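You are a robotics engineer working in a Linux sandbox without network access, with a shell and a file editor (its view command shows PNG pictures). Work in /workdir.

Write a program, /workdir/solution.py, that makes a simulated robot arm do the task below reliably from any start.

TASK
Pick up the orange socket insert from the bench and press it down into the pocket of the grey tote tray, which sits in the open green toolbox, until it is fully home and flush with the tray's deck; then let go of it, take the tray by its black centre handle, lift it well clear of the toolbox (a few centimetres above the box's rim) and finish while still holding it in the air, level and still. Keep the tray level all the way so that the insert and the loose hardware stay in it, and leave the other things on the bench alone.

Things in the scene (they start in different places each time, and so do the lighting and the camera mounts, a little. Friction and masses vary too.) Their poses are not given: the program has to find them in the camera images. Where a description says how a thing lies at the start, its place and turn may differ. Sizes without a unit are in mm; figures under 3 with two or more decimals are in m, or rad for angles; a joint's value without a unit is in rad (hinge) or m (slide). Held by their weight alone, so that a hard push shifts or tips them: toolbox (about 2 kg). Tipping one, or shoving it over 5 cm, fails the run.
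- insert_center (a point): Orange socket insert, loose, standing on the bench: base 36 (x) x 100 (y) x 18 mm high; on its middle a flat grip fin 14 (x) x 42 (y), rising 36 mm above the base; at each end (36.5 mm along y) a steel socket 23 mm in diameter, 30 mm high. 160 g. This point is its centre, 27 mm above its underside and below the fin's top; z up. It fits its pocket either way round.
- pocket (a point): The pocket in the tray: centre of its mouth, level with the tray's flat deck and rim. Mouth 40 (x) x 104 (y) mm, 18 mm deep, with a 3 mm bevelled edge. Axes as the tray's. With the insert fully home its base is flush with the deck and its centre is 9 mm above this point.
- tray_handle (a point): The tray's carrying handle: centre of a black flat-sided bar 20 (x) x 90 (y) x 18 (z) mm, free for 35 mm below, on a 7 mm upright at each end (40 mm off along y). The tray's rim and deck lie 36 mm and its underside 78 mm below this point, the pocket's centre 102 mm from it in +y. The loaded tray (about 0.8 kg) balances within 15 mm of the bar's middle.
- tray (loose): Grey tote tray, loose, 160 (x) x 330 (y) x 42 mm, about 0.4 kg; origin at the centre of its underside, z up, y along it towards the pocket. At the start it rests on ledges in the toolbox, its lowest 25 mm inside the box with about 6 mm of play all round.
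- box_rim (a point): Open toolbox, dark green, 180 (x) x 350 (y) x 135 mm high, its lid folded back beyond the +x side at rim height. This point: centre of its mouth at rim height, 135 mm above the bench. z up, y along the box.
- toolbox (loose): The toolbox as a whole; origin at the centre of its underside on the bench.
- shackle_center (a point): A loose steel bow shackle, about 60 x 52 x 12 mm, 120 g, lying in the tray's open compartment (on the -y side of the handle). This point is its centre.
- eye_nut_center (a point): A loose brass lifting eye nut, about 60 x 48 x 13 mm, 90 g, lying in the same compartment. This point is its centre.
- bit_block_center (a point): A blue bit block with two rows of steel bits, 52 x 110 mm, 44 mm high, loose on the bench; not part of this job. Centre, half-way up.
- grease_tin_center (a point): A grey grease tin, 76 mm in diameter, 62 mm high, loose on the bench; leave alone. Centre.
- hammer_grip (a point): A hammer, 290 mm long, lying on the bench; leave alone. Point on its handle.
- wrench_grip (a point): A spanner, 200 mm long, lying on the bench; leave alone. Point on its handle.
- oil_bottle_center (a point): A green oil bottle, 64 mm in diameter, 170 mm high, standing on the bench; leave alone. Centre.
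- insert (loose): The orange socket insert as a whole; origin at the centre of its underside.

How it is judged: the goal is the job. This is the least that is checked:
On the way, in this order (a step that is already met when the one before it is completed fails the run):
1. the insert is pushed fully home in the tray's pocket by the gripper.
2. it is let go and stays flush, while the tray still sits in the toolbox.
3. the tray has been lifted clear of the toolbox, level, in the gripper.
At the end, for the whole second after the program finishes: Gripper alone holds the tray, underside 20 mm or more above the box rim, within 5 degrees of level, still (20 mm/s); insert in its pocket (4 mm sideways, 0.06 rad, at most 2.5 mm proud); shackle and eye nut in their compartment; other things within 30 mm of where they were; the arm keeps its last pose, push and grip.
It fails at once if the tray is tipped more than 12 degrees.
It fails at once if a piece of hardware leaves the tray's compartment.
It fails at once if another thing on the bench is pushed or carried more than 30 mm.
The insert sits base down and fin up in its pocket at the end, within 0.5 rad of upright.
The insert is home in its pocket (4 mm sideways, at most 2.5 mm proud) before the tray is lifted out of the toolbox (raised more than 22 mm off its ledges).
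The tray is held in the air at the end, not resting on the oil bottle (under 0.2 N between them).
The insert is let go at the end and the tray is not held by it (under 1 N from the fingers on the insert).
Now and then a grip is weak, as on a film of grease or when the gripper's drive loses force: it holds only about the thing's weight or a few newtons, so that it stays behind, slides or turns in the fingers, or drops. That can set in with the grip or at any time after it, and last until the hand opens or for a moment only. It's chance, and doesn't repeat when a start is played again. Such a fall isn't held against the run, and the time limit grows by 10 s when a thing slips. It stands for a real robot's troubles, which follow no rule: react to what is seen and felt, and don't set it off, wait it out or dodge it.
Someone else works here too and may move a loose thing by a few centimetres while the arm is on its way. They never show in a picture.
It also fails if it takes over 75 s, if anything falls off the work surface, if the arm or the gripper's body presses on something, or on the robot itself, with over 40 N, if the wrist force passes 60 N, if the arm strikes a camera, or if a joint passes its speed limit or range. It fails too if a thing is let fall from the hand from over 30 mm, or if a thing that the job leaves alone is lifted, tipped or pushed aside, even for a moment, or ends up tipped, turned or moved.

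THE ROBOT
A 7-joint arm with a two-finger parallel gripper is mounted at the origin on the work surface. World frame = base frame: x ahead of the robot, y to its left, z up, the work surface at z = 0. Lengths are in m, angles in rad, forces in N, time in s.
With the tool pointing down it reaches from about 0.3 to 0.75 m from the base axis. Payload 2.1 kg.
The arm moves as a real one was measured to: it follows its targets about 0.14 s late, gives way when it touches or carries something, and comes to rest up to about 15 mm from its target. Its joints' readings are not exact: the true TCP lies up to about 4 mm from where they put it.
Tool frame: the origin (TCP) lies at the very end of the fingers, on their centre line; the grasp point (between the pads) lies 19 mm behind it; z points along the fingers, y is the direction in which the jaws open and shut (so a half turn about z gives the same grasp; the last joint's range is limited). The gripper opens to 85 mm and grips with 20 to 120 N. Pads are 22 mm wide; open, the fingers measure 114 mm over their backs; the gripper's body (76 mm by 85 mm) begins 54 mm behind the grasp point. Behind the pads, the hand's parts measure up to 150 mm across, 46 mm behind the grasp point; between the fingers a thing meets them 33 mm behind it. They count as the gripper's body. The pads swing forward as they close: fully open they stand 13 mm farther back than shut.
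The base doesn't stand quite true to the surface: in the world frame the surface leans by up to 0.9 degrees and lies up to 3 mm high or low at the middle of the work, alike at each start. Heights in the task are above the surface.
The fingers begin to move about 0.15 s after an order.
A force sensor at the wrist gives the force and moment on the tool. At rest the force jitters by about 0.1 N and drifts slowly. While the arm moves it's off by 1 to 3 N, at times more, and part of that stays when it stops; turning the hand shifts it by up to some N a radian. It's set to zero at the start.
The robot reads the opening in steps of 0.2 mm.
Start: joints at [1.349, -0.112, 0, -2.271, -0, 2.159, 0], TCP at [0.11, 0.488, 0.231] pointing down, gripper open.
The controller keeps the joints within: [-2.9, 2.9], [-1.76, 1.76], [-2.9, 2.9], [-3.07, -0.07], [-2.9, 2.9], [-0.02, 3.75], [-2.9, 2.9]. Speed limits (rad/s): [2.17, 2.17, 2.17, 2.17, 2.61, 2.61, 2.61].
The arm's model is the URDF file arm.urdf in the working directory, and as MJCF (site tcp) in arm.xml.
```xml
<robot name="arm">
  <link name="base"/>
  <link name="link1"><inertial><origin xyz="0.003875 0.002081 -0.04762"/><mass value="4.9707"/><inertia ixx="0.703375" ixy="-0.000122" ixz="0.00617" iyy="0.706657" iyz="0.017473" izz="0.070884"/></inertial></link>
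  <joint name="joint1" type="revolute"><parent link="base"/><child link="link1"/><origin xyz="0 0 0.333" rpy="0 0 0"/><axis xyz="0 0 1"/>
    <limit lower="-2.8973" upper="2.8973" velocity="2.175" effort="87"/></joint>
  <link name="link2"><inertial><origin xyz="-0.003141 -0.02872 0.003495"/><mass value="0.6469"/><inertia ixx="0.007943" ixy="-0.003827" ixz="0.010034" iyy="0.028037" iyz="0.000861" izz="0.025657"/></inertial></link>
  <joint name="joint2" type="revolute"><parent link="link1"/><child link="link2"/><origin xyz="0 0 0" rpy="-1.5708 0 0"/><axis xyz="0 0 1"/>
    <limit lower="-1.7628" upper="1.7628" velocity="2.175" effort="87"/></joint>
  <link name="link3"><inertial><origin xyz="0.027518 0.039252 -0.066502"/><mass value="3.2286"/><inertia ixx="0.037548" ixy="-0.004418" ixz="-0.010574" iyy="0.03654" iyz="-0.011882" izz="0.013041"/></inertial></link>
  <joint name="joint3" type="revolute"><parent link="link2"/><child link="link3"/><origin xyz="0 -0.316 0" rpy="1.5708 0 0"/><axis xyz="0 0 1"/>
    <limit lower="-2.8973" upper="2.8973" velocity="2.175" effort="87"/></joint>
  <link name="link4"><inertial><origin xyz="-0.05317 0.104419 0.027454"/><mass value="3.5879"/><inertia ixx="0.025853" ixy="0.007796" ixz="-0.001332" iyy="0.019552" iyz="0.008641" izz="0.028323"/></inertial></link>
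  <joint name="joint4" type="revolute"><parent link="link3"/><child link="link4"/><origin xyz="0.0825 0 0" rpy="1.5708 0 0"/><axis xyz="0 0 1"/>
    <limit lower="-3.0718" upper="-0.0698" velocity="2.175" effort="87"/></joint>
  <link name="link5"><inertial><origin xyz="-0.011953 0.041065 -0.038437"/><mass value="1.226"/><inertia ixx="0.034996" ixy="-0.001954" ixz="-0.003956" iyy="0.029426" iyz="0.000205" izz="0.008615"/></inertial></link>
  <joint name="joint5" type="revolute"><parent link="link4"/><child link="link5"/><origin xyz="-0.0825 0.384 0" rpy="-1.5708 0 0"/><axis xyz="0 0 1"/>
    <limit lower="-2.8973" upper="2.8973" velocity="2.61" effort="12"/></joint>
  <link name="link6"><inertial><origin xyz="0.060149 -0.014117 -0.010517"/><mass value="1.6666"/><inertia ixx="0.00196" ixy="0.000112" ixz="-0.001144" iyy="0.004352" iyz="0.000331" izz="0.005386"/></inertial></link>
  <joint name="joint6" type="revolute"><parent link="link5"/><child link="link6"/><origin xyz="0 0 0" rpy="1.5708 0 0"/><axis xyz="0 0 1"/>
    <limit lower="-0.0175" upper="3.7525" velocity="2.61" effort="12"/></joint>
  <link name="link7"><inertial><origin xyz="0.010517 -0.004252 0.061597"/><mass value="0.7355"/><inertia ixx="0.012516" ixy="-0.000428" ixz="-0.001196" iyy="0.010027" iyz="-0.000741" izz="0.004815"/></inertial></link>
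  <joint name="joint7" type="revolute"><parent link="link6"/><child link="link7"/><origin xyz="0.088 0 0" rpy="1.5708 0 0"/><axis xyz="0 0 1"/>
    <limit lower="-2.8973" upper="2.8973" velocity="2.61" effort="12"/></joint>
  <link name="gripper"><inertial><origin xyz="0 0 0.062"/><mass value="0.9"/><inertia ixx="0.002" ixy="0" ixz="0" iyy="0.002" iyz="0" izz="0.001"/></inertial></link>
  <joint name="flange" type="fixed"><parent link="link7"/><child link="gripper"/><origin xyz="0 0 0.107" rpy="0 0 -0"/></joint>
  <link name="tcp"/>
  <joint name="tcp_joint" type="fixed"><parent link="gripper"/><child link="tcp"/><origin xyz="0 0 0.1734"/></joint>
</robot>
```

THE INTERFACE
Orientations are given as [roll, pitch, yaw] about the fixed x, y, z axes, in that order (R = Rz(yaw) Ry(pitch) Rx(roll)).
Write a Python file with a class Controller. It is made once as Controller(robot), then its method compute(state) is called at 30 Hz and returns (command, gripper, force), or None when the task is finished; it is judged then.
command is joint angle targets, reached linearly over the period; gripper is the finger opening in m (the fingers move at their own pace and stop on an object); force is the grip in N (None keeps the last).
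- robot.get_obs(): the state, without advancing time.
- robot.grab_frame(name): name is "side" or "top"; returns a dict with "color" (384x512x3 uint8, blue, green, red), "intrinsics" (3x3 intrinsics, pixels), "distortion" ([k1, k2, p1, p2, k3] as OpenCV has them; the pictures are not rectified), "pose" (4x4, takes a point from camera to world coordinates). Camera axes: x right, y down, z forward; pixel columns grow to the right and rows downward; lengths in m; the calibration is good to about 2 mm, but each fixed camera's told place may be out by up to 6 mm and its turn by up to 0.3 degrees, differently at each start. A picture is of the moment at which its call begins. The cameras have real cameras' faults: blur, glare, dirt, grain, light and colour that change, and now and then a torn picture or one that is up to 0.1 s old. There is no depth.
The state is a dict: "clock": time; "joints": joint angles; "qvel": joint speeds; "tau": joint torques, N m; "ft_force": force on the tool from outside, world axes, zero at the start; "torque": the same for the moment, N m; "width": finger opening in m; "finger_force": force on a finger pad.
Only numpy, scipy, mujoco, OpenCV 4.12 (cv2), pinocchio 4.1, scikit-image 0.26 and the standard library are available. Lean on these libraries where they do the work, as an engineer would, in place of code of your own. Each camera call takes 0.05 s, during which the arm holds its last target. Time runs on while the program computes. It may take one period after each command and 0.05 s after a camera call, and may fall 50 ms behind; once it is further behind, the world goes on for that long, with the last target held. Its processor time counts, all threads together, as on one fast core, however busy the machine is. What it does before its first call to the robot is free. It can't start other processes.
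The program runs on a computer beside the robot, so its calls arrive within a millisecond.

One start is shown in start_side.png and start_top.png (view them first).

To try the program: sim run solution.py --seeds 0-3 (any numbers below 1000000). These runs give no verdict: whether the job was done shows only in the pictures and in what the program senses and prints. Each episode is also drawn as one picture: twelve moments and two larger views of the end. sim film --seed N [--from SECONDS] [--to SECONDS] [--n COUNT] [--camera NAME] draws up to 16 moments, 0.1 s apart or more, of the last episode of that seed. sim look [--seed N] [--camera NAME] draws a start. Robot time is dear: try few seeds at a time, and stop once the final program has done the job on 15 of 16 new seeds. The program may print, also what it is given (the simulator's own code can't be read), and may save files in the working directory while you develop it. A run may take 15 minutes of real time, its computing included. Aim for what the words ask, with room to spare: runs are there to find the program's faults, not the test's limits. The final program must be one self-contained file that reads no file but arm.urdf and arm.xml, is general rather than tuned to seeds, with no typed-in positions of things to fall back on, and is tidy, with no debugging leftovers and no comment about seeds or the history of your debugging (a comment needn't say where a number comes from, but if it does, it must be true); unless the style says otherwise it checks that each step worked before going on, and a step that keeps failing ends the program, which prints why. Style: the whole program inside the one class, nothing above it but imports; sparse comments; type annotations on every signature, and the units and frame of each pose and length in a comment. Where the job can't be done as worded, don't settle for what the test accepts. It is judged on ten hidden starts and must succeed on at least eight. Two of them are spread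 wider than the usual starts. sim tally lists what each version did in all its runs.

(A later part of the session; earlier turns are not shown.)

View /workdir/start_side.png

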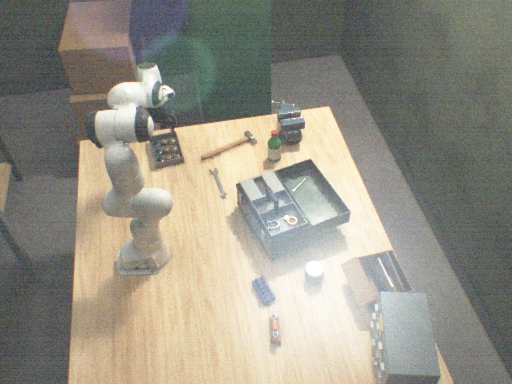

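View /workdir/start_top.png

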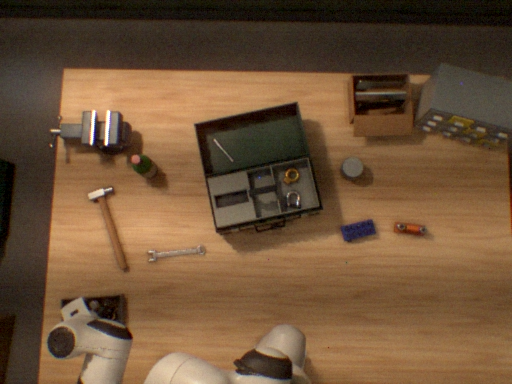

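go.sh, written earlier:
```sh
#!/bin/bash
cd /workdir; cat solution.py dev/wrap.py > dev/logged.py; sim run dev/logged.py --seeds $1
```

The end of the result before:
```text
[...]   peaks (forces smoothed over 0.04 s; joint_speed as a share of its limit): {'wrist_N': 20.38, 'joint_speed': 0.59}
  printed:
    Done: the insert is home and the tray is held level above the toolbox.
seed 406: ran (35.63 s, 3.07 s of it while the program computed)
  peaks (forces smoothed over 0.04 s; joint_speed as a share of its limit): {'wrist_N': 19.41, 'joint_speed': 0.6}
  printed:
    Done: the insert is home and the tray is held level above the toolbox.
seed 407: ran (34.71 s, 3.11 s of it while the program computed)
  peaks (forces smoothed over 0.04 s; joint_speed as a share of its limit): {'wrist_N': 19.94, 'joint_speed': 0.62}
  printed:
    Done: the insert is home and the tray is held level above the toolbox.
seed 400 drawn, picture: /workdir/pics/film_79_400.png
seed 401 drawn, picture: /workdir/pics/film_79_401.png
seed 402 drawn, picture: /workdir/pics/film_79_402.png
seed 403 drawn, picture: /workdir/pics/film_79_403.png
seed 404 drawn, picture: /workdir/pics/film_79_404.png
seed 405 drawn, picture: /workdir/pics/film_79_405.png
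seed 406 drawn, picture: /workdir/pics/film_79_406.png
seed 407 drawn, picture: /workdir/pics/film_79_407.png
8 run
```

```bash
cd /workdir && sed -n 280,545p solution.py
```

View /workdir/pics/film_79_402.png

View /workdir/pics/film_79_403.png

```text
            raise self.Setback("the insert is not seen sitting in the pocket")

    def _in_pocket(self, insert: np.ndarray) -> bool:
        x, y, z = self._local(self.tray, insert[:3]) - self.POCKET  # m, tray frame
        # From the side, an insert that stands proud seems to lie further along +y.
        return bool(abs(x) < 0.005 and -0.008 < y < 0.005 and abs(z) < 0.003)

    def _lift_tray(self) -> Generator:
        self.opening = self.OPEN + 0.01  # m
        yield from self._move(self._at(self.tray, np.add(self.HANDLE_GRIP, (0, 0, 0.065))))
        yield from self._settle()
        self.tray = self._find_tray(self._look("side"), self.tray)
        grip = self._at(self.tray, self.HANDLE_GRIP)  # m, world
        yield from self._move(self._at(grip, (0, 0, 0.045)))
        yield from self._settle()
        if (yield from self._lower(grip[2], 0.04, 4.0)):
            raise self.Setback("the fingers met something on the way down to the handle")
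        yield from self._grasp(self.BAR, "handle")
        for height in (0.012, self.LIFT):  # m above the ledges
            yield from self._move(self._at(self.rest, (0, 0, height)), self.TRAY_WEIGHT)
            yield from self._settle(False)
            self._check_tray()
        yield from self._wait(0.3)
        self._check_tray()

    def _check_tray(self) -> None:
        """Check that the tray hangs from the hand, level and without having slid."""
        if self._load()[2] > -0.6 * self.TRAY_WEIGHT:
            raise self.Setback("the hand is not bearing the tray's weight")
        expected = self.tray + np.r_[(self.hand - self.rest)[:3], 0, 0]  # m, world
        model = self.tray_model
        seen, quality = self._fit(self._look("side"), model["tray"], model["hull"], expected,
                                  [(model["box"], self.tray)], (0, 2, 3, 4), 1)
        if quality < 0.1 or expected[2] - seen[2] > 0.011 or abs(seen[4]) > 0.05:
            raise self.Setback("the tray has slid or turned in the fingers")

    def _withdraw(self) -> Generator:
        """Set down what is held, let go, and clear the cameras' view if the insert is not home."""
        held, self.held = self.held, None
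        if held:
            if np.linalg.norm((self.goal - self.rest)[:2]) > 0.005:
                height = max(self.goal[2], self.rest[2] + 0.008)  # m, world
                yield from self._move(np.r_[self.goal[:2], height, self.goal[3:]], self.push)
                yield from self._move(np.r_[self.rest[:2], height, self.rest[3:]], self.push)
            if self.goal[2] > self.rest[2] + 0.03:
                yield from self._move(self._at(self.rest, (0, 0, 0.02)), self.push)
            yield from self._lower(self.rest[2] - 0.003, 0.03, 4.0)
        yield from self._release()
        if not self.seated:
            yield from self._travel(self.parked)
            yield from self._settle()

    # ---- Motion ----

    def _travel(self, pose: np.ndarray) -> Generator:
        """Go over everything to above a pose (m, world), with the last joint well within its range."""
        def above(point: np.ndarray, yaw: float) -> np.ndarray:
            return np.r_[point[:2] * min(1.0, 0.75 / np.hypot(*point[:2])), self.TRAVEL_Z, yaw, 0]

        if self.goal[2] < self.TRAVEL_Z - 0.03:
            yield from self._move(above(self.goal, self.goal[3]))
        wrist = np.arctan2(pose[1], pose[0]) - pose[3] + np.pi / 2  # rad, last joint
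        options = [k * np.pi for k in range(-3, 4) if abs(wrist - k * np.pi) < 2.65]
        yaw = pose[3] + options[np.argmin(np.abs(wrist - np.array(options) - self.plan[-1][6]))]
        yield from self._move(above(pose, yaw))

    def _move(self, pose: np.ndarray, push: float = 0.0) -> Generator:
        """Minimum-jerk move to a pose (m, world), ending with a push (N); stops at a knock."""
        start, end = (np.r_[np.hypot(*p[:2]), np.arctan2(p[1], p[0]), p[2:4]] for p in (self.goal, pose))
        if np.hypot(end[0] - 0.088, end[2] - 0.053) > 0.708:  # m, from the shoulder to the wrist
            raise self.Setback("the place is out of reach")
        step = end - start
        swing = max(abs(step[1]), abs(step[1] - step[3]))
        distance = np.linalg.norm((pose - self.goal)[:3])
        if distance < 0.0005 and swing < 0.005:
            return
        duration = max(0.35, min(3.3 * distance**0.5, 0.8 + distance / 0.45), swing / 0.8)  # s
        duration *= 1.7 if push else 1.0
        first_push, self.yielding = self.push, False
        for u in np.linspace(0, 1, round(duration / self.PERIOD) + 1)[1:]:
            blend = u**3 * (10 - 15 * u + 6 * u * u)
            radius, azimuth, z, yaw = start + step * blend
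            self.goal = np.array([radius * np.cos(azimuth), radius * np.sin(azimuth), z, yaw, 0])
            self.push = first_push + (push - first_push) * blend
            yield from self._tick()
            if np.linalg.norm(self._load(2)[:3]) > 20 + 5 * abs(yaw - self.tare_yaw):
                self.goal = np.r_[self.hand[:4], 0]
                raise self.Setback("the hand ran into something")

    def _lower(self, floor: float, speed: float, force: float) -> Generator:
        """Go down at a speed in m/s to the height floor (m, world); True if the force (N) is met first."""
        while self._load(2)[2] < force:
            self.yielding = self.yielding or self._load(2)[2] > 2.5
            if self.hand[2] < floor + 0.001 and self.goal[2] <= floor:
                return False
            if self.yielding and self.hand[2] - self.goal[2] > 0.002:
                self.push -= 25 * self.PERIOD
            elif self.goal[2] > floor:
                self.goal[2] = max(floor, self.goal[2] - speed * self.PERIOD)
            else:
                self.yielding = False
            if self.push < -50:
                raise self.Setback("the arm is blocked")
            yield from self._tick()
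        self.yielding = True
        return True

    def _unload(self) -> Generator:
        self.goal = np.r_[self.hand[:4], 0]
        self.plan.extend([self._joints_for(self.goal)] * 3)
        for push in np.linspace(self.push, 0, 6):
            self.push = push
            yield from self._tick()

    def _settle(self, tare: bool = True) -> Generator:
        yield from self._wait(0.25)
        for _ in range(30):
            if np.linalg.norm((self.goal - self.hand)[:3]) < 0.0008:
                break
            yield from self._tick()
        if tare:
            self.tare, self.tare_yaw = np.mean(self.wrenches, 0), self.hand[3]

    def _wait(self, seconds: float) -> Generator:
        for _ in range(round(seconds / self.PERIOD)):
            yield from self._tick()

    def _tick(self) -> Generator:
        yield
        if self.held and self.state["width"] < self.held - 0.005:
            self.held = None
            raise self.Setback("the load slipped out of the fingers")
        if self.held == self.BAR and self._grip_is_weak():
            raise self.Setback("the grip on the handle has gone weak")

    def _grip_is_weak(self) -> bool:
        return self.state["finger_force"] < 0.5 * self.GRIP

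    def _grasp(self, width: float, name: str) -> Generator:
        """Close on a part of the given width in m."""
        yield from self._wait(0.2)
        self.opening, self.yielding = 0.0, True
        yield from self._wait(0.8)
        if abs(self.state["width"] - width) > 0.004:
            raise self.Setback(f"the fingers closed to {self.state['width'] * 1000:.0f} mm, not on the {name}")
        self.held, self.rest = width, self.hand.copy()
        yield from self._unload()

    def _release(self) -> Generator:
        self.held = None
        yield from self._unload()
        self.opening = self.OPEN
        yield from self._wait(0.55)

    def _load(self, count: int = 6) -> np.ndarray:
        """Force and moment on the tool (N and N m, world axes) over the last readings."""
        return np.mean(list(self.wrenches)[-count:], 0) - self.tare

    def _servo(self) -> np.ndarray:
        """Joint targets that make the soft, sticky arm follow the reference pose."""
        self.plan.append(self._joints_for(self.goal))
        older, old, new = self.plan
        speed, accel = (new - old) / self.PERIOD, (new - 2 * old + older) / self.PERIOD**2
        error = (older + old) / 2 - self.state["joints"]
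        if not self.yielding:
            self.trim = np.clip(self.trim + 2.0 * self.PERIOD * error, -0.06, 0.06)
        self.data.qpos[:] = self.state["joints"]
        mujoco.mj_fwdPosition(self.model, self.data)
        flange, torque = np.zeros((6, 7)), np.zeros(7)
        mujoco.mj_jacBody(self.model, self.data, flange[:3], flange[3:], self.model.body("gripper").id)
        mujoco.mj_mulM(self.model, self.data, torque, np.clip(accel, -4, 4))
        torque += (self.JOINT_DAMPING + flange.T @ self.FLANGE_DAMPING @ flange) @ speed
        torque += 0.9 * self.FRICTION * np.tanh(speed / 0.01 + error / 0.0012)
        torque += flange[2] * (self.SAG + self.push)
        stiffness = self.JOINT_STIFFNESS + flange.T @ self.FLANGE_STIFFNESS @ flange
        command = new + self.trim + error + np.linalg.solve(stiffness, torque)
        return np.clip(command, self.model.jnt_range[:, 0] + 0.03, self.model.jnt_range[:, 1] - 0.03)

    def _tool(self, joints: np.ndarray) -> tuple[np.ndarray, np.ndarray]:
        """The TCP's place (m) and axes in the world frame."""
        self.data.qpos[:] = joints
        mujoco.mj_kinematics(self.model, self.data)
        return self.data.site("tcp").xpos.copy(), self.data.site("tcp").xmat.reshape(3, 3).copy()

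    def _hand_pose(self, joints: np.ndarray) -> np.ndarray:
        place, axes = self._tool(joints)
        nominal = joints[0] + joints[2] - joints[6] + np.pi / 2  # rad, picks the yaw's branch
        yaw = np.arctan2(axes[1, 0], axes[0, 0]) + np.pi / 2
        return np.r_[place, nominal + (yaw - nominal + np.pi) % (2 * np.pi) - np.pi, 0]

    def _joints_for(self, pose: np.ndarray) -> np.ndarray:
        """Joint angles (rad) for a hand pose (m, world) close to the last one."""
        wanted = Rotation.from_euler("xyz", [np.pi, 0, pose[3] - np.pi / 2]).as_matrix()
        joints, jacobian = self.plan[-1].copy(), np.zeros((6, 7))
        for _ in range(3):
            place, axes = self._tool(joints)
            mujoco.mj_comPos(self.model, self.data)
            mujoco.mj_jacSite(self.model, self.data, jacobian[:3], jacobian[3:], self.model.site("tcp").id)
            jacobian[:, 2] = 0  # the elbow stays upright
            error = np.r_[pose[:3] - place, Rotation.from_matrix(wanted @ axes.T).as_rotvec()]
            joints += np.linalg.solve(jacobian.T @ jacobian + 1e-4 * np.eye(7), jacobian.T @ error)
        return joints

    # ---- Frames ----

    @staticmethod
    def _turn(pose: np.ndarray) -> np.ndarray:
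        return Rotation.from_euler("xz", [pose[4], pose[3]]).as_matrix()

    def _world(self, pose: np.ndarray, points: Sequence) -> np.ndarray:
        """Points (m) from the pose's frame to the world's."""
        return pose[:3] + np.asarray(points) @ self._turn(pose).T

    def _local(self, pose: np.ndarray, point: np.ndarray) -> np.ndarray:
        """A point (m) from the world's frame to the pose's."""
        return (point - pose[:3]) @ self._turn(pose)

    def _at(self, pose: np.ndarray, offset: Sequence) -> np.ndarray:
        """Level pose at an offset (m) in the pose's frame, the way round nearest the hand's."""
        yaw = self.goal[3] + (pose[3] - self.goal[3] + np.pi / 2) % np.pi - np.pi / 2
        return np.r_[self._world(pose, offset), yaw, 0]

    def _along(self, pose: np.ndarray, step: float) -> list[np.ndarray]:
        """Copies of a pose, step (m) apart along its y axis."""
        return [np.r_[self._world(pose, (0, k * step, 0)), pose[3:]] for k in range(-2, 3)]

    # ---- Vision ----

    def _look(self, name: str) -> dict:
        """A camera's view with little noise and no colour fringes, and a mask of the hand."""
        frames = [self.robot.grab_frame(name) for _ in range(5)]
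        stack = np.array([frame["color"] for frame in frames])
        image = (stack.sum(0, np.float32) - stack.max(0) - stack.min(0)) / (len(frames) - 2)
        if name not in self.fringes:
            self.fringes[name] = self._measure_fringes(image)
        for channel, warp in self.fringes[name].items():
            image[..., channel] = cv2.warpAffine(
                image[..., channel], warp, image.shape[1::-1],
                flags=cv2.INTER_CUBIC | cv2.WARP_INVERSE_MAP, borderMode=cv2.BORDER_REPLICATE)
        view = {**frames[0], "color": image.clip(0, 255), "pose": np.array(frames[0]["pose"])}
        view["pose"][:3, 3] += self.skew[name]
        view["clear"] = np.ones(image.shape[:2], np.uint8)
        half = self.state["width"] * 500
        # mm, hand frame: x, y and z spans of a pad, its links, the knuckles, the body and the wrist
        parts = [((half, half + 11), (-12, 12), (0, 38)), ((half, half + 30), (-15, 15), (36, 60)),
                 ((0, 68), (-20, 20), (56, 90)), ((0, 45), (-42, 42), (73, 175)),
                 ((0, 70), (-70, 70), (175, 380))]
        for spans, sign in itertools.product(parts, (-1, 1)):
            corners = self._world(self.hand, self._corners(*spans) * (sign, 1, 1))
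            cv2.fillConvexPoly(view["clear"], self._outline(view, corners), 0)
        return view

    @staticmethod
    def _measure_fringes(image: np.ndarray) -> dict:
        """Affine maps (pixels) that lay the blue and red channels on the green one."""
        detail, warps = cv2.split(image - cv2.GaussianBlur(image, (0, 0), 2)), {}
        for channel in (0, 2):
            try:
                warps[channel] = cv2.findTransformECC(
                    detail[1], detail[channel], np.eye(2, 3, dtype=np.float32), cv2.MOTION_AFFINE,
                    (cv2.TERM_CRITERIA_COUNT | cv2.TERM_CRITERIA_EPS, 8, 1e-4), None, 1)[1]
            except cv2.error:
                continue
        return warps

    @staticmethod
```

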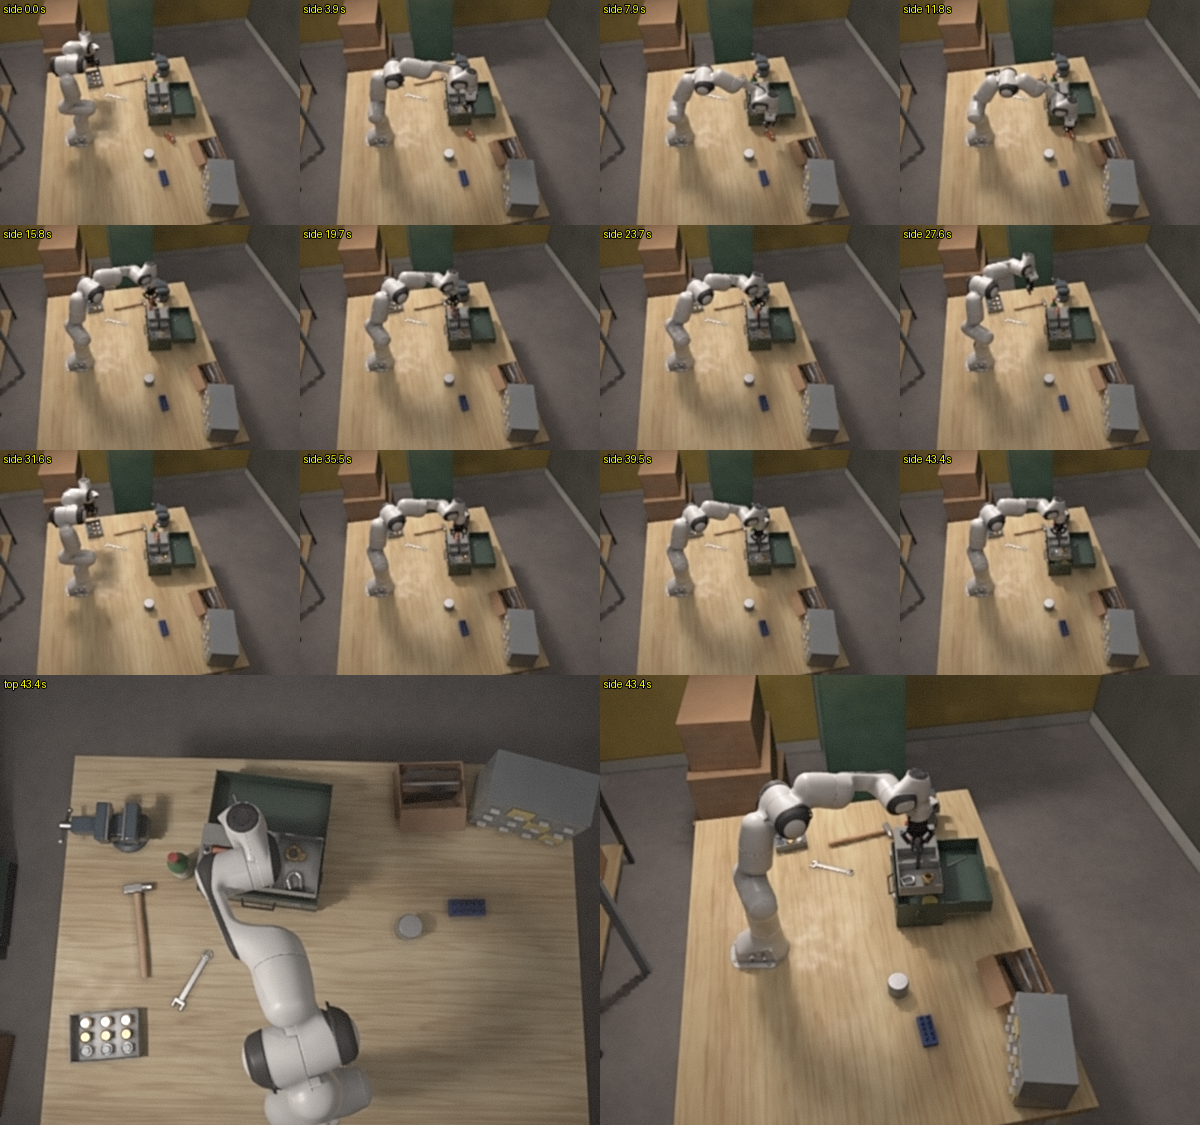

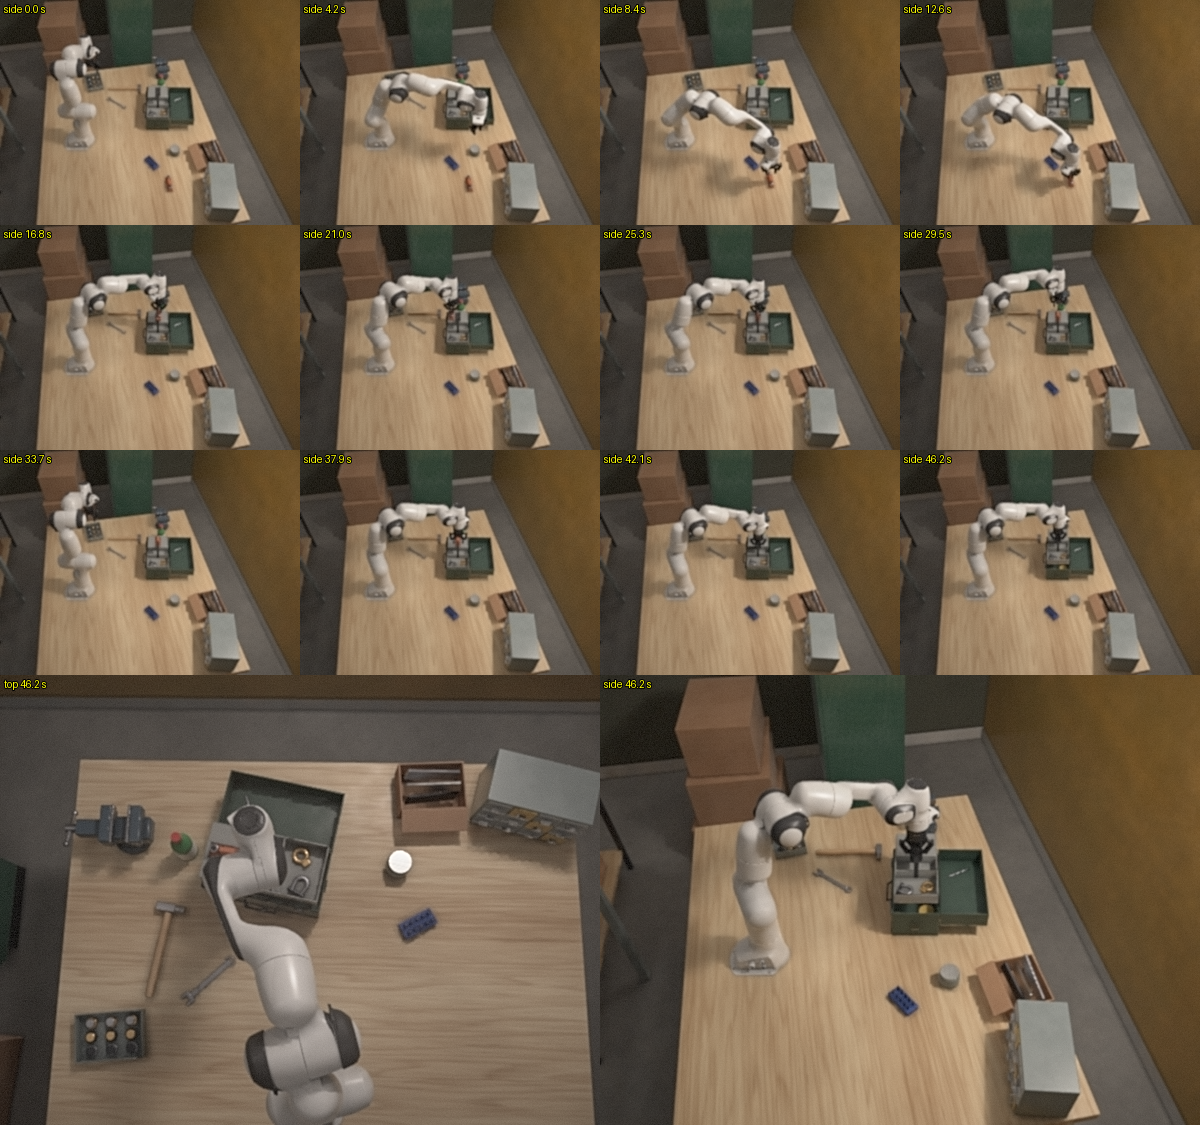

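```bash
cd /workdir/dev && cat go.sh; cat chk.py; cat show.py; cat summ.py; ls
```

```bash
cd /workdir && dev/go.sh 402-403
```

```text
#!/bin/bash
cd /workdir; cat solution.py dev/wrap.py > dev/logged.py; sim run dev/logged.py --seeds $1
from u import *
import sys
ims=[]
for h in sys.argv[1:]:
    L,looks,fits,ev=pickle.load(open(f'/workdir/data/r_{h}.pkl','rb'));e=L[-20:];g=lambda k:np.array([l[k] for l in e])
    lo=[x for x in ev if 'lower' in x];z=lambda x:float(x.split('[')[2].split()[2])
    deck=[z(x) for x in lo if '0.025' in x];home=[z(x) for x in lo if ' 20. ' in x];n=sum(' 8. ' in x for x in lo)
    _,_,gs,p,q,_=fits[-1];ff=np.array([(l['clock'],l['finger_force']) for l in L]);j=np.where(np.abs(np.diff(ff[:,1]))>15)[0]
    S=[f for f in fits if np.abs(f[1]).max()<.1 and abs(f[3][2]-.134)<.001]
    print(h,f'tries {n} depth {deck[-1]-home[-1]:.1f} seatq {max(f[4] for f in S):.2f} | underside over rim {p[2]*1e3-135:.0f} tilt {np.degrees(p[4]):.1f} q {q:.2f} | W {(g("ft_force")[:,2].mean()-e[-1]["tare"][2]):.1f} Mstd {g("torque").std(0).max():.3f} qv {np.abs(g("qvel")[-8:]).max():.3f} ff',[(float(round(ff[i+1,0],1)),round(ff[i+1,1])) for i in j])
    for i in (S[-1][0],len(looks)-1):
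        v=looks[i];im=v['color'].astype(np.float32);x0,y0=np.clip(proj(v,p[:3]*[1,1,0]+[0,0,.16])-50,0,[412,284]).astype(int)
        ims.append(cv2.resize(norm(im[y0:y0+100,x0:x0+100]),None,fx=3,fy=3,interpolation=cv2.INTER_CUBIC))
cv2.imwrite('/tmp/b.png',mont(ims,6))
from u import *
import sys
L,looks,fits,ev=pickle.load(open(f'/workdir/data/r_{sys.argv[1]}.pkl','rb'))
a,b=(map(float,sys.argv[2:4])) if len(sys.argv)>2 else (0,99)
print('\n'.join(e for e in ev if a<=float(e[:5])<=b))
L=[l for l in L if a<=l['clock']<=b];g=lambda k:np.array([l[k] for l in L]);t=g('clock')
plot(t,[('z',np.c_[g('hand')[:,2],g('goal')[:,2]]),('err mm',((g('hand')-g('goal'))[:,:3]*1e3).clip(-8,8)),('F,push',np.c_[g('ft_force'),g('push')]),('M',g('torque').clip(-.6,.6)),('w',g('width')),('ff',g('finger_force'))],'/tmp/a.png',H=190)
ims=[]
for i,v in enumerate(looks):
    F=[f for f in fits if f[0]==i]
    if not a<=v['t']<=b or not F: continue
    im=v['color'].astype(np.float32);c=proj(v,F[-1][3][:3]+[0,0,.03]);x0,y0=np.clip(c-60,0,[392,264]).astype(int)
    im=cv2.resize(norm(im[y0:y0+120,x0:x0+120]),None,fx=4,fy=4,interpolation=cv2.INTER_CUBIC)
    cs=cv2.findContours(cv2.resize(1-v['clear'][y0:y0+120,x0:x0+120],None,fx=4,fy=4,interpolation=0),1,1)[0];cv2.drawContours(im,cs,-1,(255,200,0),1)
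    from scipy.spatial.transform import Rotation as R
    for _,hull,gs,p,q,T in F:
        h=hull.copy()
        if len(h)==8:h=h[::2]+[0,0,.018]
        uv=proj(dict(v,pose=T),p[:3]+R.from_euler('xz',[p[4],p[3]]).apply(h[[0,1,3,2]]))
        cv2.polylines(im,[((uv-[x0,y0]+.5)*4).astype(np.int32)],True,(0,255,0),1)
    cv2.putText(im,f"{i} {v['t']:.1f}",(5,20),0,.6,(255,255,255),2);ims.append(im)
if ims:cv2.imwrite('/tmp/b.png',mont(ims,4))
from u import *
import sys
key=lambda e:tuple(e.split()[2:5])
for h in sys.argv[1:]:
    L,looks,fits,ev=pickle.load(open(f'/workdir/data/r_{h}.pkl','rb'))
    print('==',h)
    last={}
    for e in ev:
        if ' fit ' in e:
            k=key(e)
            if k not in last or e[-4:]>last[k][-4:]: last[k]=e
    for e in ev:
        if (' fit ' in e and float(e[:5])>1 and e is last[key(e)]) or 'lower' in e or ('settle' in e and 'load [0. 0. 0.' not in e): print(e)
    ff=np.array([(l['clock'],l['finger_force'],l['width']) for l in L]);j=np.where(np.abs(np.diff(ff[:,1]))>15)[0];print('ff',[(float(round(ff[i+1,0],1)),round(ff[i+1,1])) for i in j])
bias.py
buzz.py
buzzed.py
chk.py
d306.py
ed.py
fr.py
go.sh
grab.py
held.py
held2.py
id.py
inj.py
inj.sh
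injected.py
logged.py
many.py
ms.py
neg.py
off.py
probe.py
show.py
summ.py
sur.py
t1.py
t2.py
ts.py
u.py
up.py
vis.py
wrap.py
z.py
z2.py
```

```text
seed 402: ran (43.26 s, 5.17 s of it while the program computed)
  peaks (forces smoothed over 0.04 s; joint_speed as a share of its limit): {'wrist_N': 19.62, 'joint_speed': 0.58}; upsets: ['insert was moved 20 mm at 3.8 s']
  printed:
    Trying again at 25.2 s: the insert is not seen sitting in the pocket.
    Done: the insert is home and the tray is held level above the toolbox.
    log a89b94
seed 403: ran (38.29 s, 3.27 s of it while the program computed)
  peaks (forces smoothed over 0.04 s; joint_speed as a share of its limit): {'wrist_N': 19.35, 'joint_speed': 0.57}; upsets: ['insert was moved 28 mm at 5.6 s']
  printed:
    Done: the insert is home and the tray is held level above the toolbox.
    log 223249
seed 402 drawn, picture: /workdir/pics/film_81_402.png
seed 403 drawn, picture: /workdir/pics/film_81_403.png
2 run
```

```bash
cd /workdir/dev && python show.py 223249 22 30 | grep -v settle; echo; python show.py a89b94 20 34; python chk.py a89b94 223249; cp /tmp/b.png /tmp/c.png; python show.py a89b94 14 34 >/dev/null
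```

View /tmp/b.png

```text
 24.1 lower [0.146 0.02  8.   ] True [ 611.3  253.9  166.8 -199.3    0. ] [ 0.28  0.85  8.32  0.04  0.08 -0.02] push -6.7
 24.6 lower [ 0.146  0.02  20.   ] True [ 611.2  253.9  166.4 -199.3    0. ] [ 0.06  0.12 20.21 -0.15  0.27 -0.01] push -17.5
 27.2 fit 6 side tray [ 590.   151.1  110.  -200.8    0. ] moved [ 3.2 16.2  0.  -0.4  0. ] q=0.28
 27.2 fit 6 side tray [ 591.3  157.7  110.  -201.3    0. ] moved [ 3.1 16.   0.  -0.8  0. ] q=0.39
 27.2 fit 6 side tray [ 591.3  157.8  110.  -201.5    0. ] moved [ 1.7  9.1  0.  -1.1  0. ] q=0.39
 27.2 fit 6 side tray [ 591.3  157.8  110.  -201.8    0. ] moved [ 0.4  2.3  0.  -1.4  0. ] q=0.39
 27.2 fit 6 side tray [ 591.3  157.8  110.  -201.8    0. ] moved [-1.  -4.5  0.  -1.4  0. ] q=0.39
 27.2 fit 6 side tray [ 591.4  157.8  110.  -201.9    0. ] moved [-0.2 -0.8  0.  -1.5  0. ] q=0.39
 27.2 fit 6 side tray [ 591.7  159.6  110.  -201.9    0. ] moved [0.4 1.7 0.  0.  0. ] q=0.59
 27.2 fit 6 side insert [ 615.6  252.8  134.  -218.8    0. ] moved [  5.4   3.1   0.  -16.8   0. ] q=0.39
 27.2 fit 6 side insert [ 616.   252.7  134.  -210.2    0. ] moved [ 4.8 -1.9  0.  -8.3  0. ] q=0.38
 27.2 fit 6 side insert [ 616.3  255.5  134.  -211.4    0. ] moved [ 4.1 -4.   0.  -9.4  0. ] q=0.38
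 27.2 fit 6 side insert [ 616.6  256.3  134.  -213.2    0. ] moved [  3.4  -8.1   0.  -11.2   0. ] q=0.39
 27.2 fit 6 side insert [ 617.2  258.7  134.  -201.4    0. ] moved [  3.  -10.6   0.    0.6   0. ] q=0.37
 29.2 fit 7 side tray [ 582.1  112.9  110.  -199.2    0. ] moved [-0.8  1.   0.   2.7  0. ] q=0.20
 29.2 fit 7 side tray [ 582.2  114.   110.  -199.1    0. ] moved [-2.1 -4.7  0.   2.8  0. ] q=0.20
 29.2 fit 7 side tray [ 584.2  124.1  110.  -196.7    0. ] moved [-1.6 -1.4  0.   5.2  0. ] q=0.19
 29.2 fit 7 side tray [ 586.5  133.8  110.  -199.6    0. ] moved [-0.6  1.4  0.   2.4  0. ] q=0.21
 29.2 fit 7 side tray [ 590.3  154.3  110.  -198.6    0. ] moved [ 1.7 15.   0.   3.3  0. ] q=0.34
 29.2 fit 7 side tray [ 591.   157.7  110.  -198.7    0. ] moved [-0.8 -1.9  0.   3.3  0. ] q=0.38
 29.2 fit 7 side tray [ 591.2  158.6  110.  -198.7    0. ] moved [0.2 0.9 0.  0.  0. ] q=0.59

 20.5 settle [ 608.5  274.5  191.  -112.8    0. ] err [0.  0.3 0.5 1.1] [ 2.31  1.28 -1.67  0.13  0.13 -0.04] load [0. 0. 0. 0. 0. 0.] w 0.013080000000000001 50.4
 22.1 lower [0.143 0.02  8.   ] True [ 608.5  274.4  164.7 -112.9    0. ] [-0.48  1.73  8.13  0.12  0.29 -0.04] push -6.7
 22.6 lower [ 0.143  0.02  20.   ] True [ 608.4  274.3  164.2 -112.9    0. ] [-0.76  1.63 20.57  0.06  0.57 -0.04] push -18.3
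 25.2 settle [ 608.9  274.9  255.6 -113.     0. ] err [ 0.3 -0.3  0.6  0.8] [ 2.32  1.33  0.07  0.12  0.11 -0.05] load [0. 0. 0. 0. 0. 0.] w 0.045998000000000004 0.0
 25.2 fit 6 side tray [ 597.   173.8  110.  -115.     0. ] moved [-0.4 11.7  0.  -1.1  0. ] q=0.43
 25.2 fit 6 side tray [ 597.1  173.7  110.  -115.1    0. ] moved [-1.2  4.7  0.  -1.2  0. ] q=0.43
 25.2 fit 6 side tray [ 597.1  173.7  110.  -115.1    0. ] moved [-2.  -2.2  0.  -1.3  0. ] q=0.43
 25.2 fit 6 side tray [ 597.1  173.8  110.  -115.2    0. ] moved [-2.8 -9.1  0.  -1.3  0. ] q=0.43
 25.2 fit 6 side tray [ 597.1  173.8  110.  -114.8    0. ] moved [ -3.6 -16.    0.   -0.9   0. ] q=0.43
 25.2 fit 6 side tray [ 597.1  173.7  110.  -115.2    0. ] moved [ 0.  -0.2  0.  -1.3  0. ] q=0.43
 25.2 fit 6 side tray [ 597.4  175.4  110.  -115.2    0. ] moved [0.4 1.6 0.  0.  0. ] q=0.56
 25.2 fit 6 side insert [ 607.4  271.8  134.  -130.1    0. ] moved [ -0.6   5.1   0.  -14.9   0. ] q=0.29
 25.2 fit 6 side insert [ 607.7  272.2  134.  -131.2    0. ] moved [ -0.9   0.5   0.  -16.1   0. ] q=0.29
 25.2 fit 6 side insert [ 607.6  272.1  134.  -134.2    0. ] moved [ -1.5  -4.5   0.  -19.    0. ] q=0.29
 25.2 fit 6 side insert [ 607.8  273.   134.  -129.     0. ] moved [ -1.9  -8.6   0.  -13.9   0. ] q=0.30
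 25.2 fit 6 side insert [ 607.6  272.1  134.  -131.5    0. ] moved [ -2.7 -14.5   0.  -16.3   0. ] q=0.29
 29.4 settle [ 109.8  486.9  255.  2919.9    0. ] err [-0.1 -0.5 -0.   0.1] [-0.04 -0.14  0.01  0.   -0.   -0.  ] load [0. 0. 0. 0. 0. 0.] w 0.045998000000000004 0.0
 29.4 fit 7 top tray [ 597.1  174.1  110.  -119.7    0. ] moved [ -1.5  14.1   0.  -18.1   0. ] q=0.35
 29.4 fit 7 top tray [ 597.2  174.2  110.  -119.2    0. ] moved [ -2.1   7.2   0.  -17.6   0. ] q=0.35
 29.4 fit 7 top tray [ 597.3  174.2  110.  -119.2    0. ] moved [ -2.7   0.2   0.  -17.6   0. ] q=0.35
 29.4 fit 7 top tray [ 597.2  174.2  110.  -119.2    0. ] moved [ -3.5  -6.7   0.  -17.6   0. ] q=0.35
 29.4 fit 7 top tray [ 597.8  188.8  110.  -123.5    0. ] moved [ -3.6   0.9   0.  -21.9   0. ] q=0.16
 29.4 fit 7 top tray [ 597.8  174.6  110.  -119.2    0. ] moved [0.5 0.4 0.  0.  0. ] q=0.53
 29.4 fit 8 side tray [ 597.1  173.6  110.  -114.2    0. ] moved [ 3.1 14.9  0.   5.   0. ] q=0.44
 29.4 fit 8 side tray [ 597.1  173.6  110.  -114.1    0. ] moved [2.2 8.  0.  5.  0. ] q=0.44
 29.4 fit 8 side tray [ 597.1  173.7  110.  -113.8    0. ] moved [1.4 1.1 0.  5.3 0. ] q=0.44
 29.4 fit 8 side tray [ 597.2  173.6  110.  -114.1    0. ] moved [ 0.6 -5.9  0.   5.1  0. ] q=0.44
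 29.4 fit 8 side tray [ 597.1  173.6  110.  -114.2    0. ] moved [ -0.3 -12.8   0.    5.    0. ] q=0.44
 29.4 fit 8 side tray [ 597.2  173.7  110.  -114.2    0. ] moved [-0.6 -0.9  0.   5.   0. ] q=0.44
 29.4 fit 8 side tray [ 597.4  175.   110.  -114.2    0. ] moved [0.2 1.3 0.  0.  0. ] q=0.57
 29.4 fit 7 top insert [ 616.7  280.1   98.  -114.5    0. ] moved [ 0.2  7.1  0.  16.3  0. ] q=0.53
 29.4 fit 7 top insert [ 616.7  280.1   98.  -114.3    0. ] moved [-0.5  2.2  0.  16.5  0. ] q=0.54
 29.4 fit 7 top insert [ 616.8  280.3   98.  -117.7    0. ] moved [-1.1 -2.6  0.  13.1  0. ] q=0.54
 29.4 fit 7 top insert [ 616.8  280.2   98.  -116.8    0. ] moved [-1.7 -7.6  0.  14.   0. ] q=0.54
 29.4 fit 7 top insert [ 616.8  280.3   98.  -117.1    0. ] moved [ -2.4 -12.5   0.   13.7   0. ] q=0.54
 29.4 fit 8 side insert [ 617.7  274.2   98.  -179.4    0. ] moved [  2.1   4.    0.  -62.6   0. ] q=0.23
 29.4 fit 8 side insert [ 617.9  275.6   98.  -163.8    0. ] moved [  1.6   0.4   0.  -46.9   0. ] q=0.23
 29.4 fit 8 side insert [ 618.1  276.6   98.  -170.1    0. ] moved [  1.2  -3.6   0.  -53.3   0. ] q=0.23
 29.4 fit 8 side insert [ 619.5  290.6   98.  -169.     0. ] moved [  2.1   5.4   0.  -52.1   0. ] q=0.23
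 29.4 fit 8 side insert [ 619.4  298.6   98.  -142.1    0. ] moved [  1.4   8.5   0.  -25.3   0. ] q=0.25
 29.4 fit 7 top insert [ 613.2  277.9  113.  -110.1    0. ] moved [ 0.   7.3  0.  20.7  0. ] q=0.52
 29.4 fit 7 top insert [ 613.2  277.9  113.  -110.9    0. ] moved [-0.6  2.4  0.  19.9  0. ] q=0.52
 29.4 fit 7 top insert [ 613.2  277.9  113.  -114.4    0. ] moved [-1.2 -2.6  0.  16.4  0. ] q=0.52
 29.4 fit 7 top insert [ 613.3  277.9  113.  -114.     0. ] moved [-1.9 -7.5  0.  16.7  0. ] q=0.52
 29.4 fit 7 top insert [ 613.2  277.9  113.  -114.3    0. ] moved [ -2.5 -12.5   0.   16.5   0. ] q=0.52
 29.4 fit 8 side insert [ 615.9  269.   113.  -147.1    0. ] moved [  3.8   1.    0.  -32.7   0. ] q=0.19
 29.4 fit 8 side insert [ 615.9  281.9  113.  -140.4    0. ] moved [  3.2   8.9   0.  -26.    0. ] q=0.24
 29.4 fit 8 side insert [ 616.8  287.3  113.  -126.8    0. ] moved [  3.6   9.4   0.  -12.3   0. ] q=0.26
 29.4 fit 8 side insert [ 616.6  290.1  113.  -139.     0. ] moved [  2.8   7.2   0.  -24.6   0. ] q=0.26
 29.4 fit 8 side insert [ 616.5  291.9  113.  -131.3    0. ] moved [  2.2   4.1   0.  -16.9   0. ] q=0.25
 29.4 fit 7 top insert [ 608.9  274.7  134.  -122.2    0. ] moved [0.5 7.4 0.  8.6 0. ] q=0.52
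 29.4 fit 7 top insert [ 609.   274.7  134.  -122.     0. ] moved [-0.1  2.4  0.   8.8  0. ] q=0.52
 29.4 fit 7 top insert [ 609.   275.   134.  -122.1    0. ] moved [-0.7 -2.3  0.   8.7  0. ] q=0.52
 29.4 fit 7 top insert [ 609.   275.   134.  -122.8    0. ] moved [-1.4 -7.2  0.   8.   0. ] q=0.52
 29.4 fit 7 top insert [ 609.   275.   134.  -122.6    0. ] moved [ -2.  -12.2   0.    8.2   0. ] q=0.52
 29.4 fit 8 side insert [ 607.7  271.8  134.  -137.1    0. ] moved [ -0.1   6.7   0.  -15.1   0. ] q=0.29
 29.4 fit 8 side insert [ 607.6  271.6  134.  -136.4    0. ] moved [ -0.7   1.6   0.  -14.3   0. ] q=0.29
 29.4 fit 8 side insert [ 607.8  272.   134.  -137.9    0. ] moved [ -1.2  -3.    0.  -15.9   0. ] q=0.29
 29.4 fit 8 side insert [ 607.8  271.8  134.  -136.7    0. ] moved [ -1.8  -8.2   0.  -14.6   0. ] q=0.29
 29.4 fit 8 side insert [ 607.7  271.8  134.  -136.7    0. ] moved [ -2.5 -13.1   0.  -14.6   0. ] q=0.28
 29.4 fit 7 top insert [ 604.5  271.6  152.  -113.1    0. ] moved [ 0.2  7.   0.  17.7  0. ] q=0.52
 29.4 fit 7 top insert [ 604.5  271.5  152.  -112.4    0. ] moved [-0.5  2.   0.  18.4  0. ] q=0.51
 29.4 fit 7 top insert [ 604.6  272.1  152.  -117.2    0. ] moved [-1.  -2.4  0.  13.6  0. ] q=0.51
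 29.4 fit 7 top insert [ 604.6  272.   152.  -117.7    0. ] moved [-1.7 -7.4  0.  13.1  0. ] q=0.51
 29.4 fit 7 top insert [ 604.6  272.1  152.  -117.1    0. ] moved [ -2.4 -12.3   0.   13.7   0. ] q=0.51
 29.4 fit 8 side insert [ 604.5  255.4  152.  -130.3    0. ] moved [  1.1  -6.3   0.  -17.1   0. ] q=0.31
 29.4 fit 8 side insert [ 604.5  255.3  152.  -136.2    0. ] moved [  0.5 -11.3   0.  -23.1   0. ] q=0.31
 29.4 fit 8 side insert [ 605.6  270.6  152.  -116.2    0. ] moved [ 1.1 -1.   0.  -3.1  0. ] q=0.16
 29.4 fit 8 side insert [ 605.2  268.2  152.  -118.2    0. ] moved [ 0.1 -8.3  0.  -5.1  0. ] q=0.18
 29.4 fit 8 side insert [ 605.6  270.8  152.  -117.1    0. ] moved [ -0.  -10.7   0.   -4.    0. ] q=0.16
a89b94 tries 1 depth 19.1 seatq 0.52 | underside over rim 50 tilt 0.2 q 0.31 | W -7.3 Mstd 0.016 qv 0.007 ff [(10.2, 50), (23.3, 0), (37.8, 49)]
223249 tries 1 depth 19.0 seatq 0.39 | underside over rim 43 tilt 1.0 q 0.28 | W -7.0 Mstd 0.016 qv 0.009 ff [(11.6, 50), (25.2, 1), (32.8, 50)]
```

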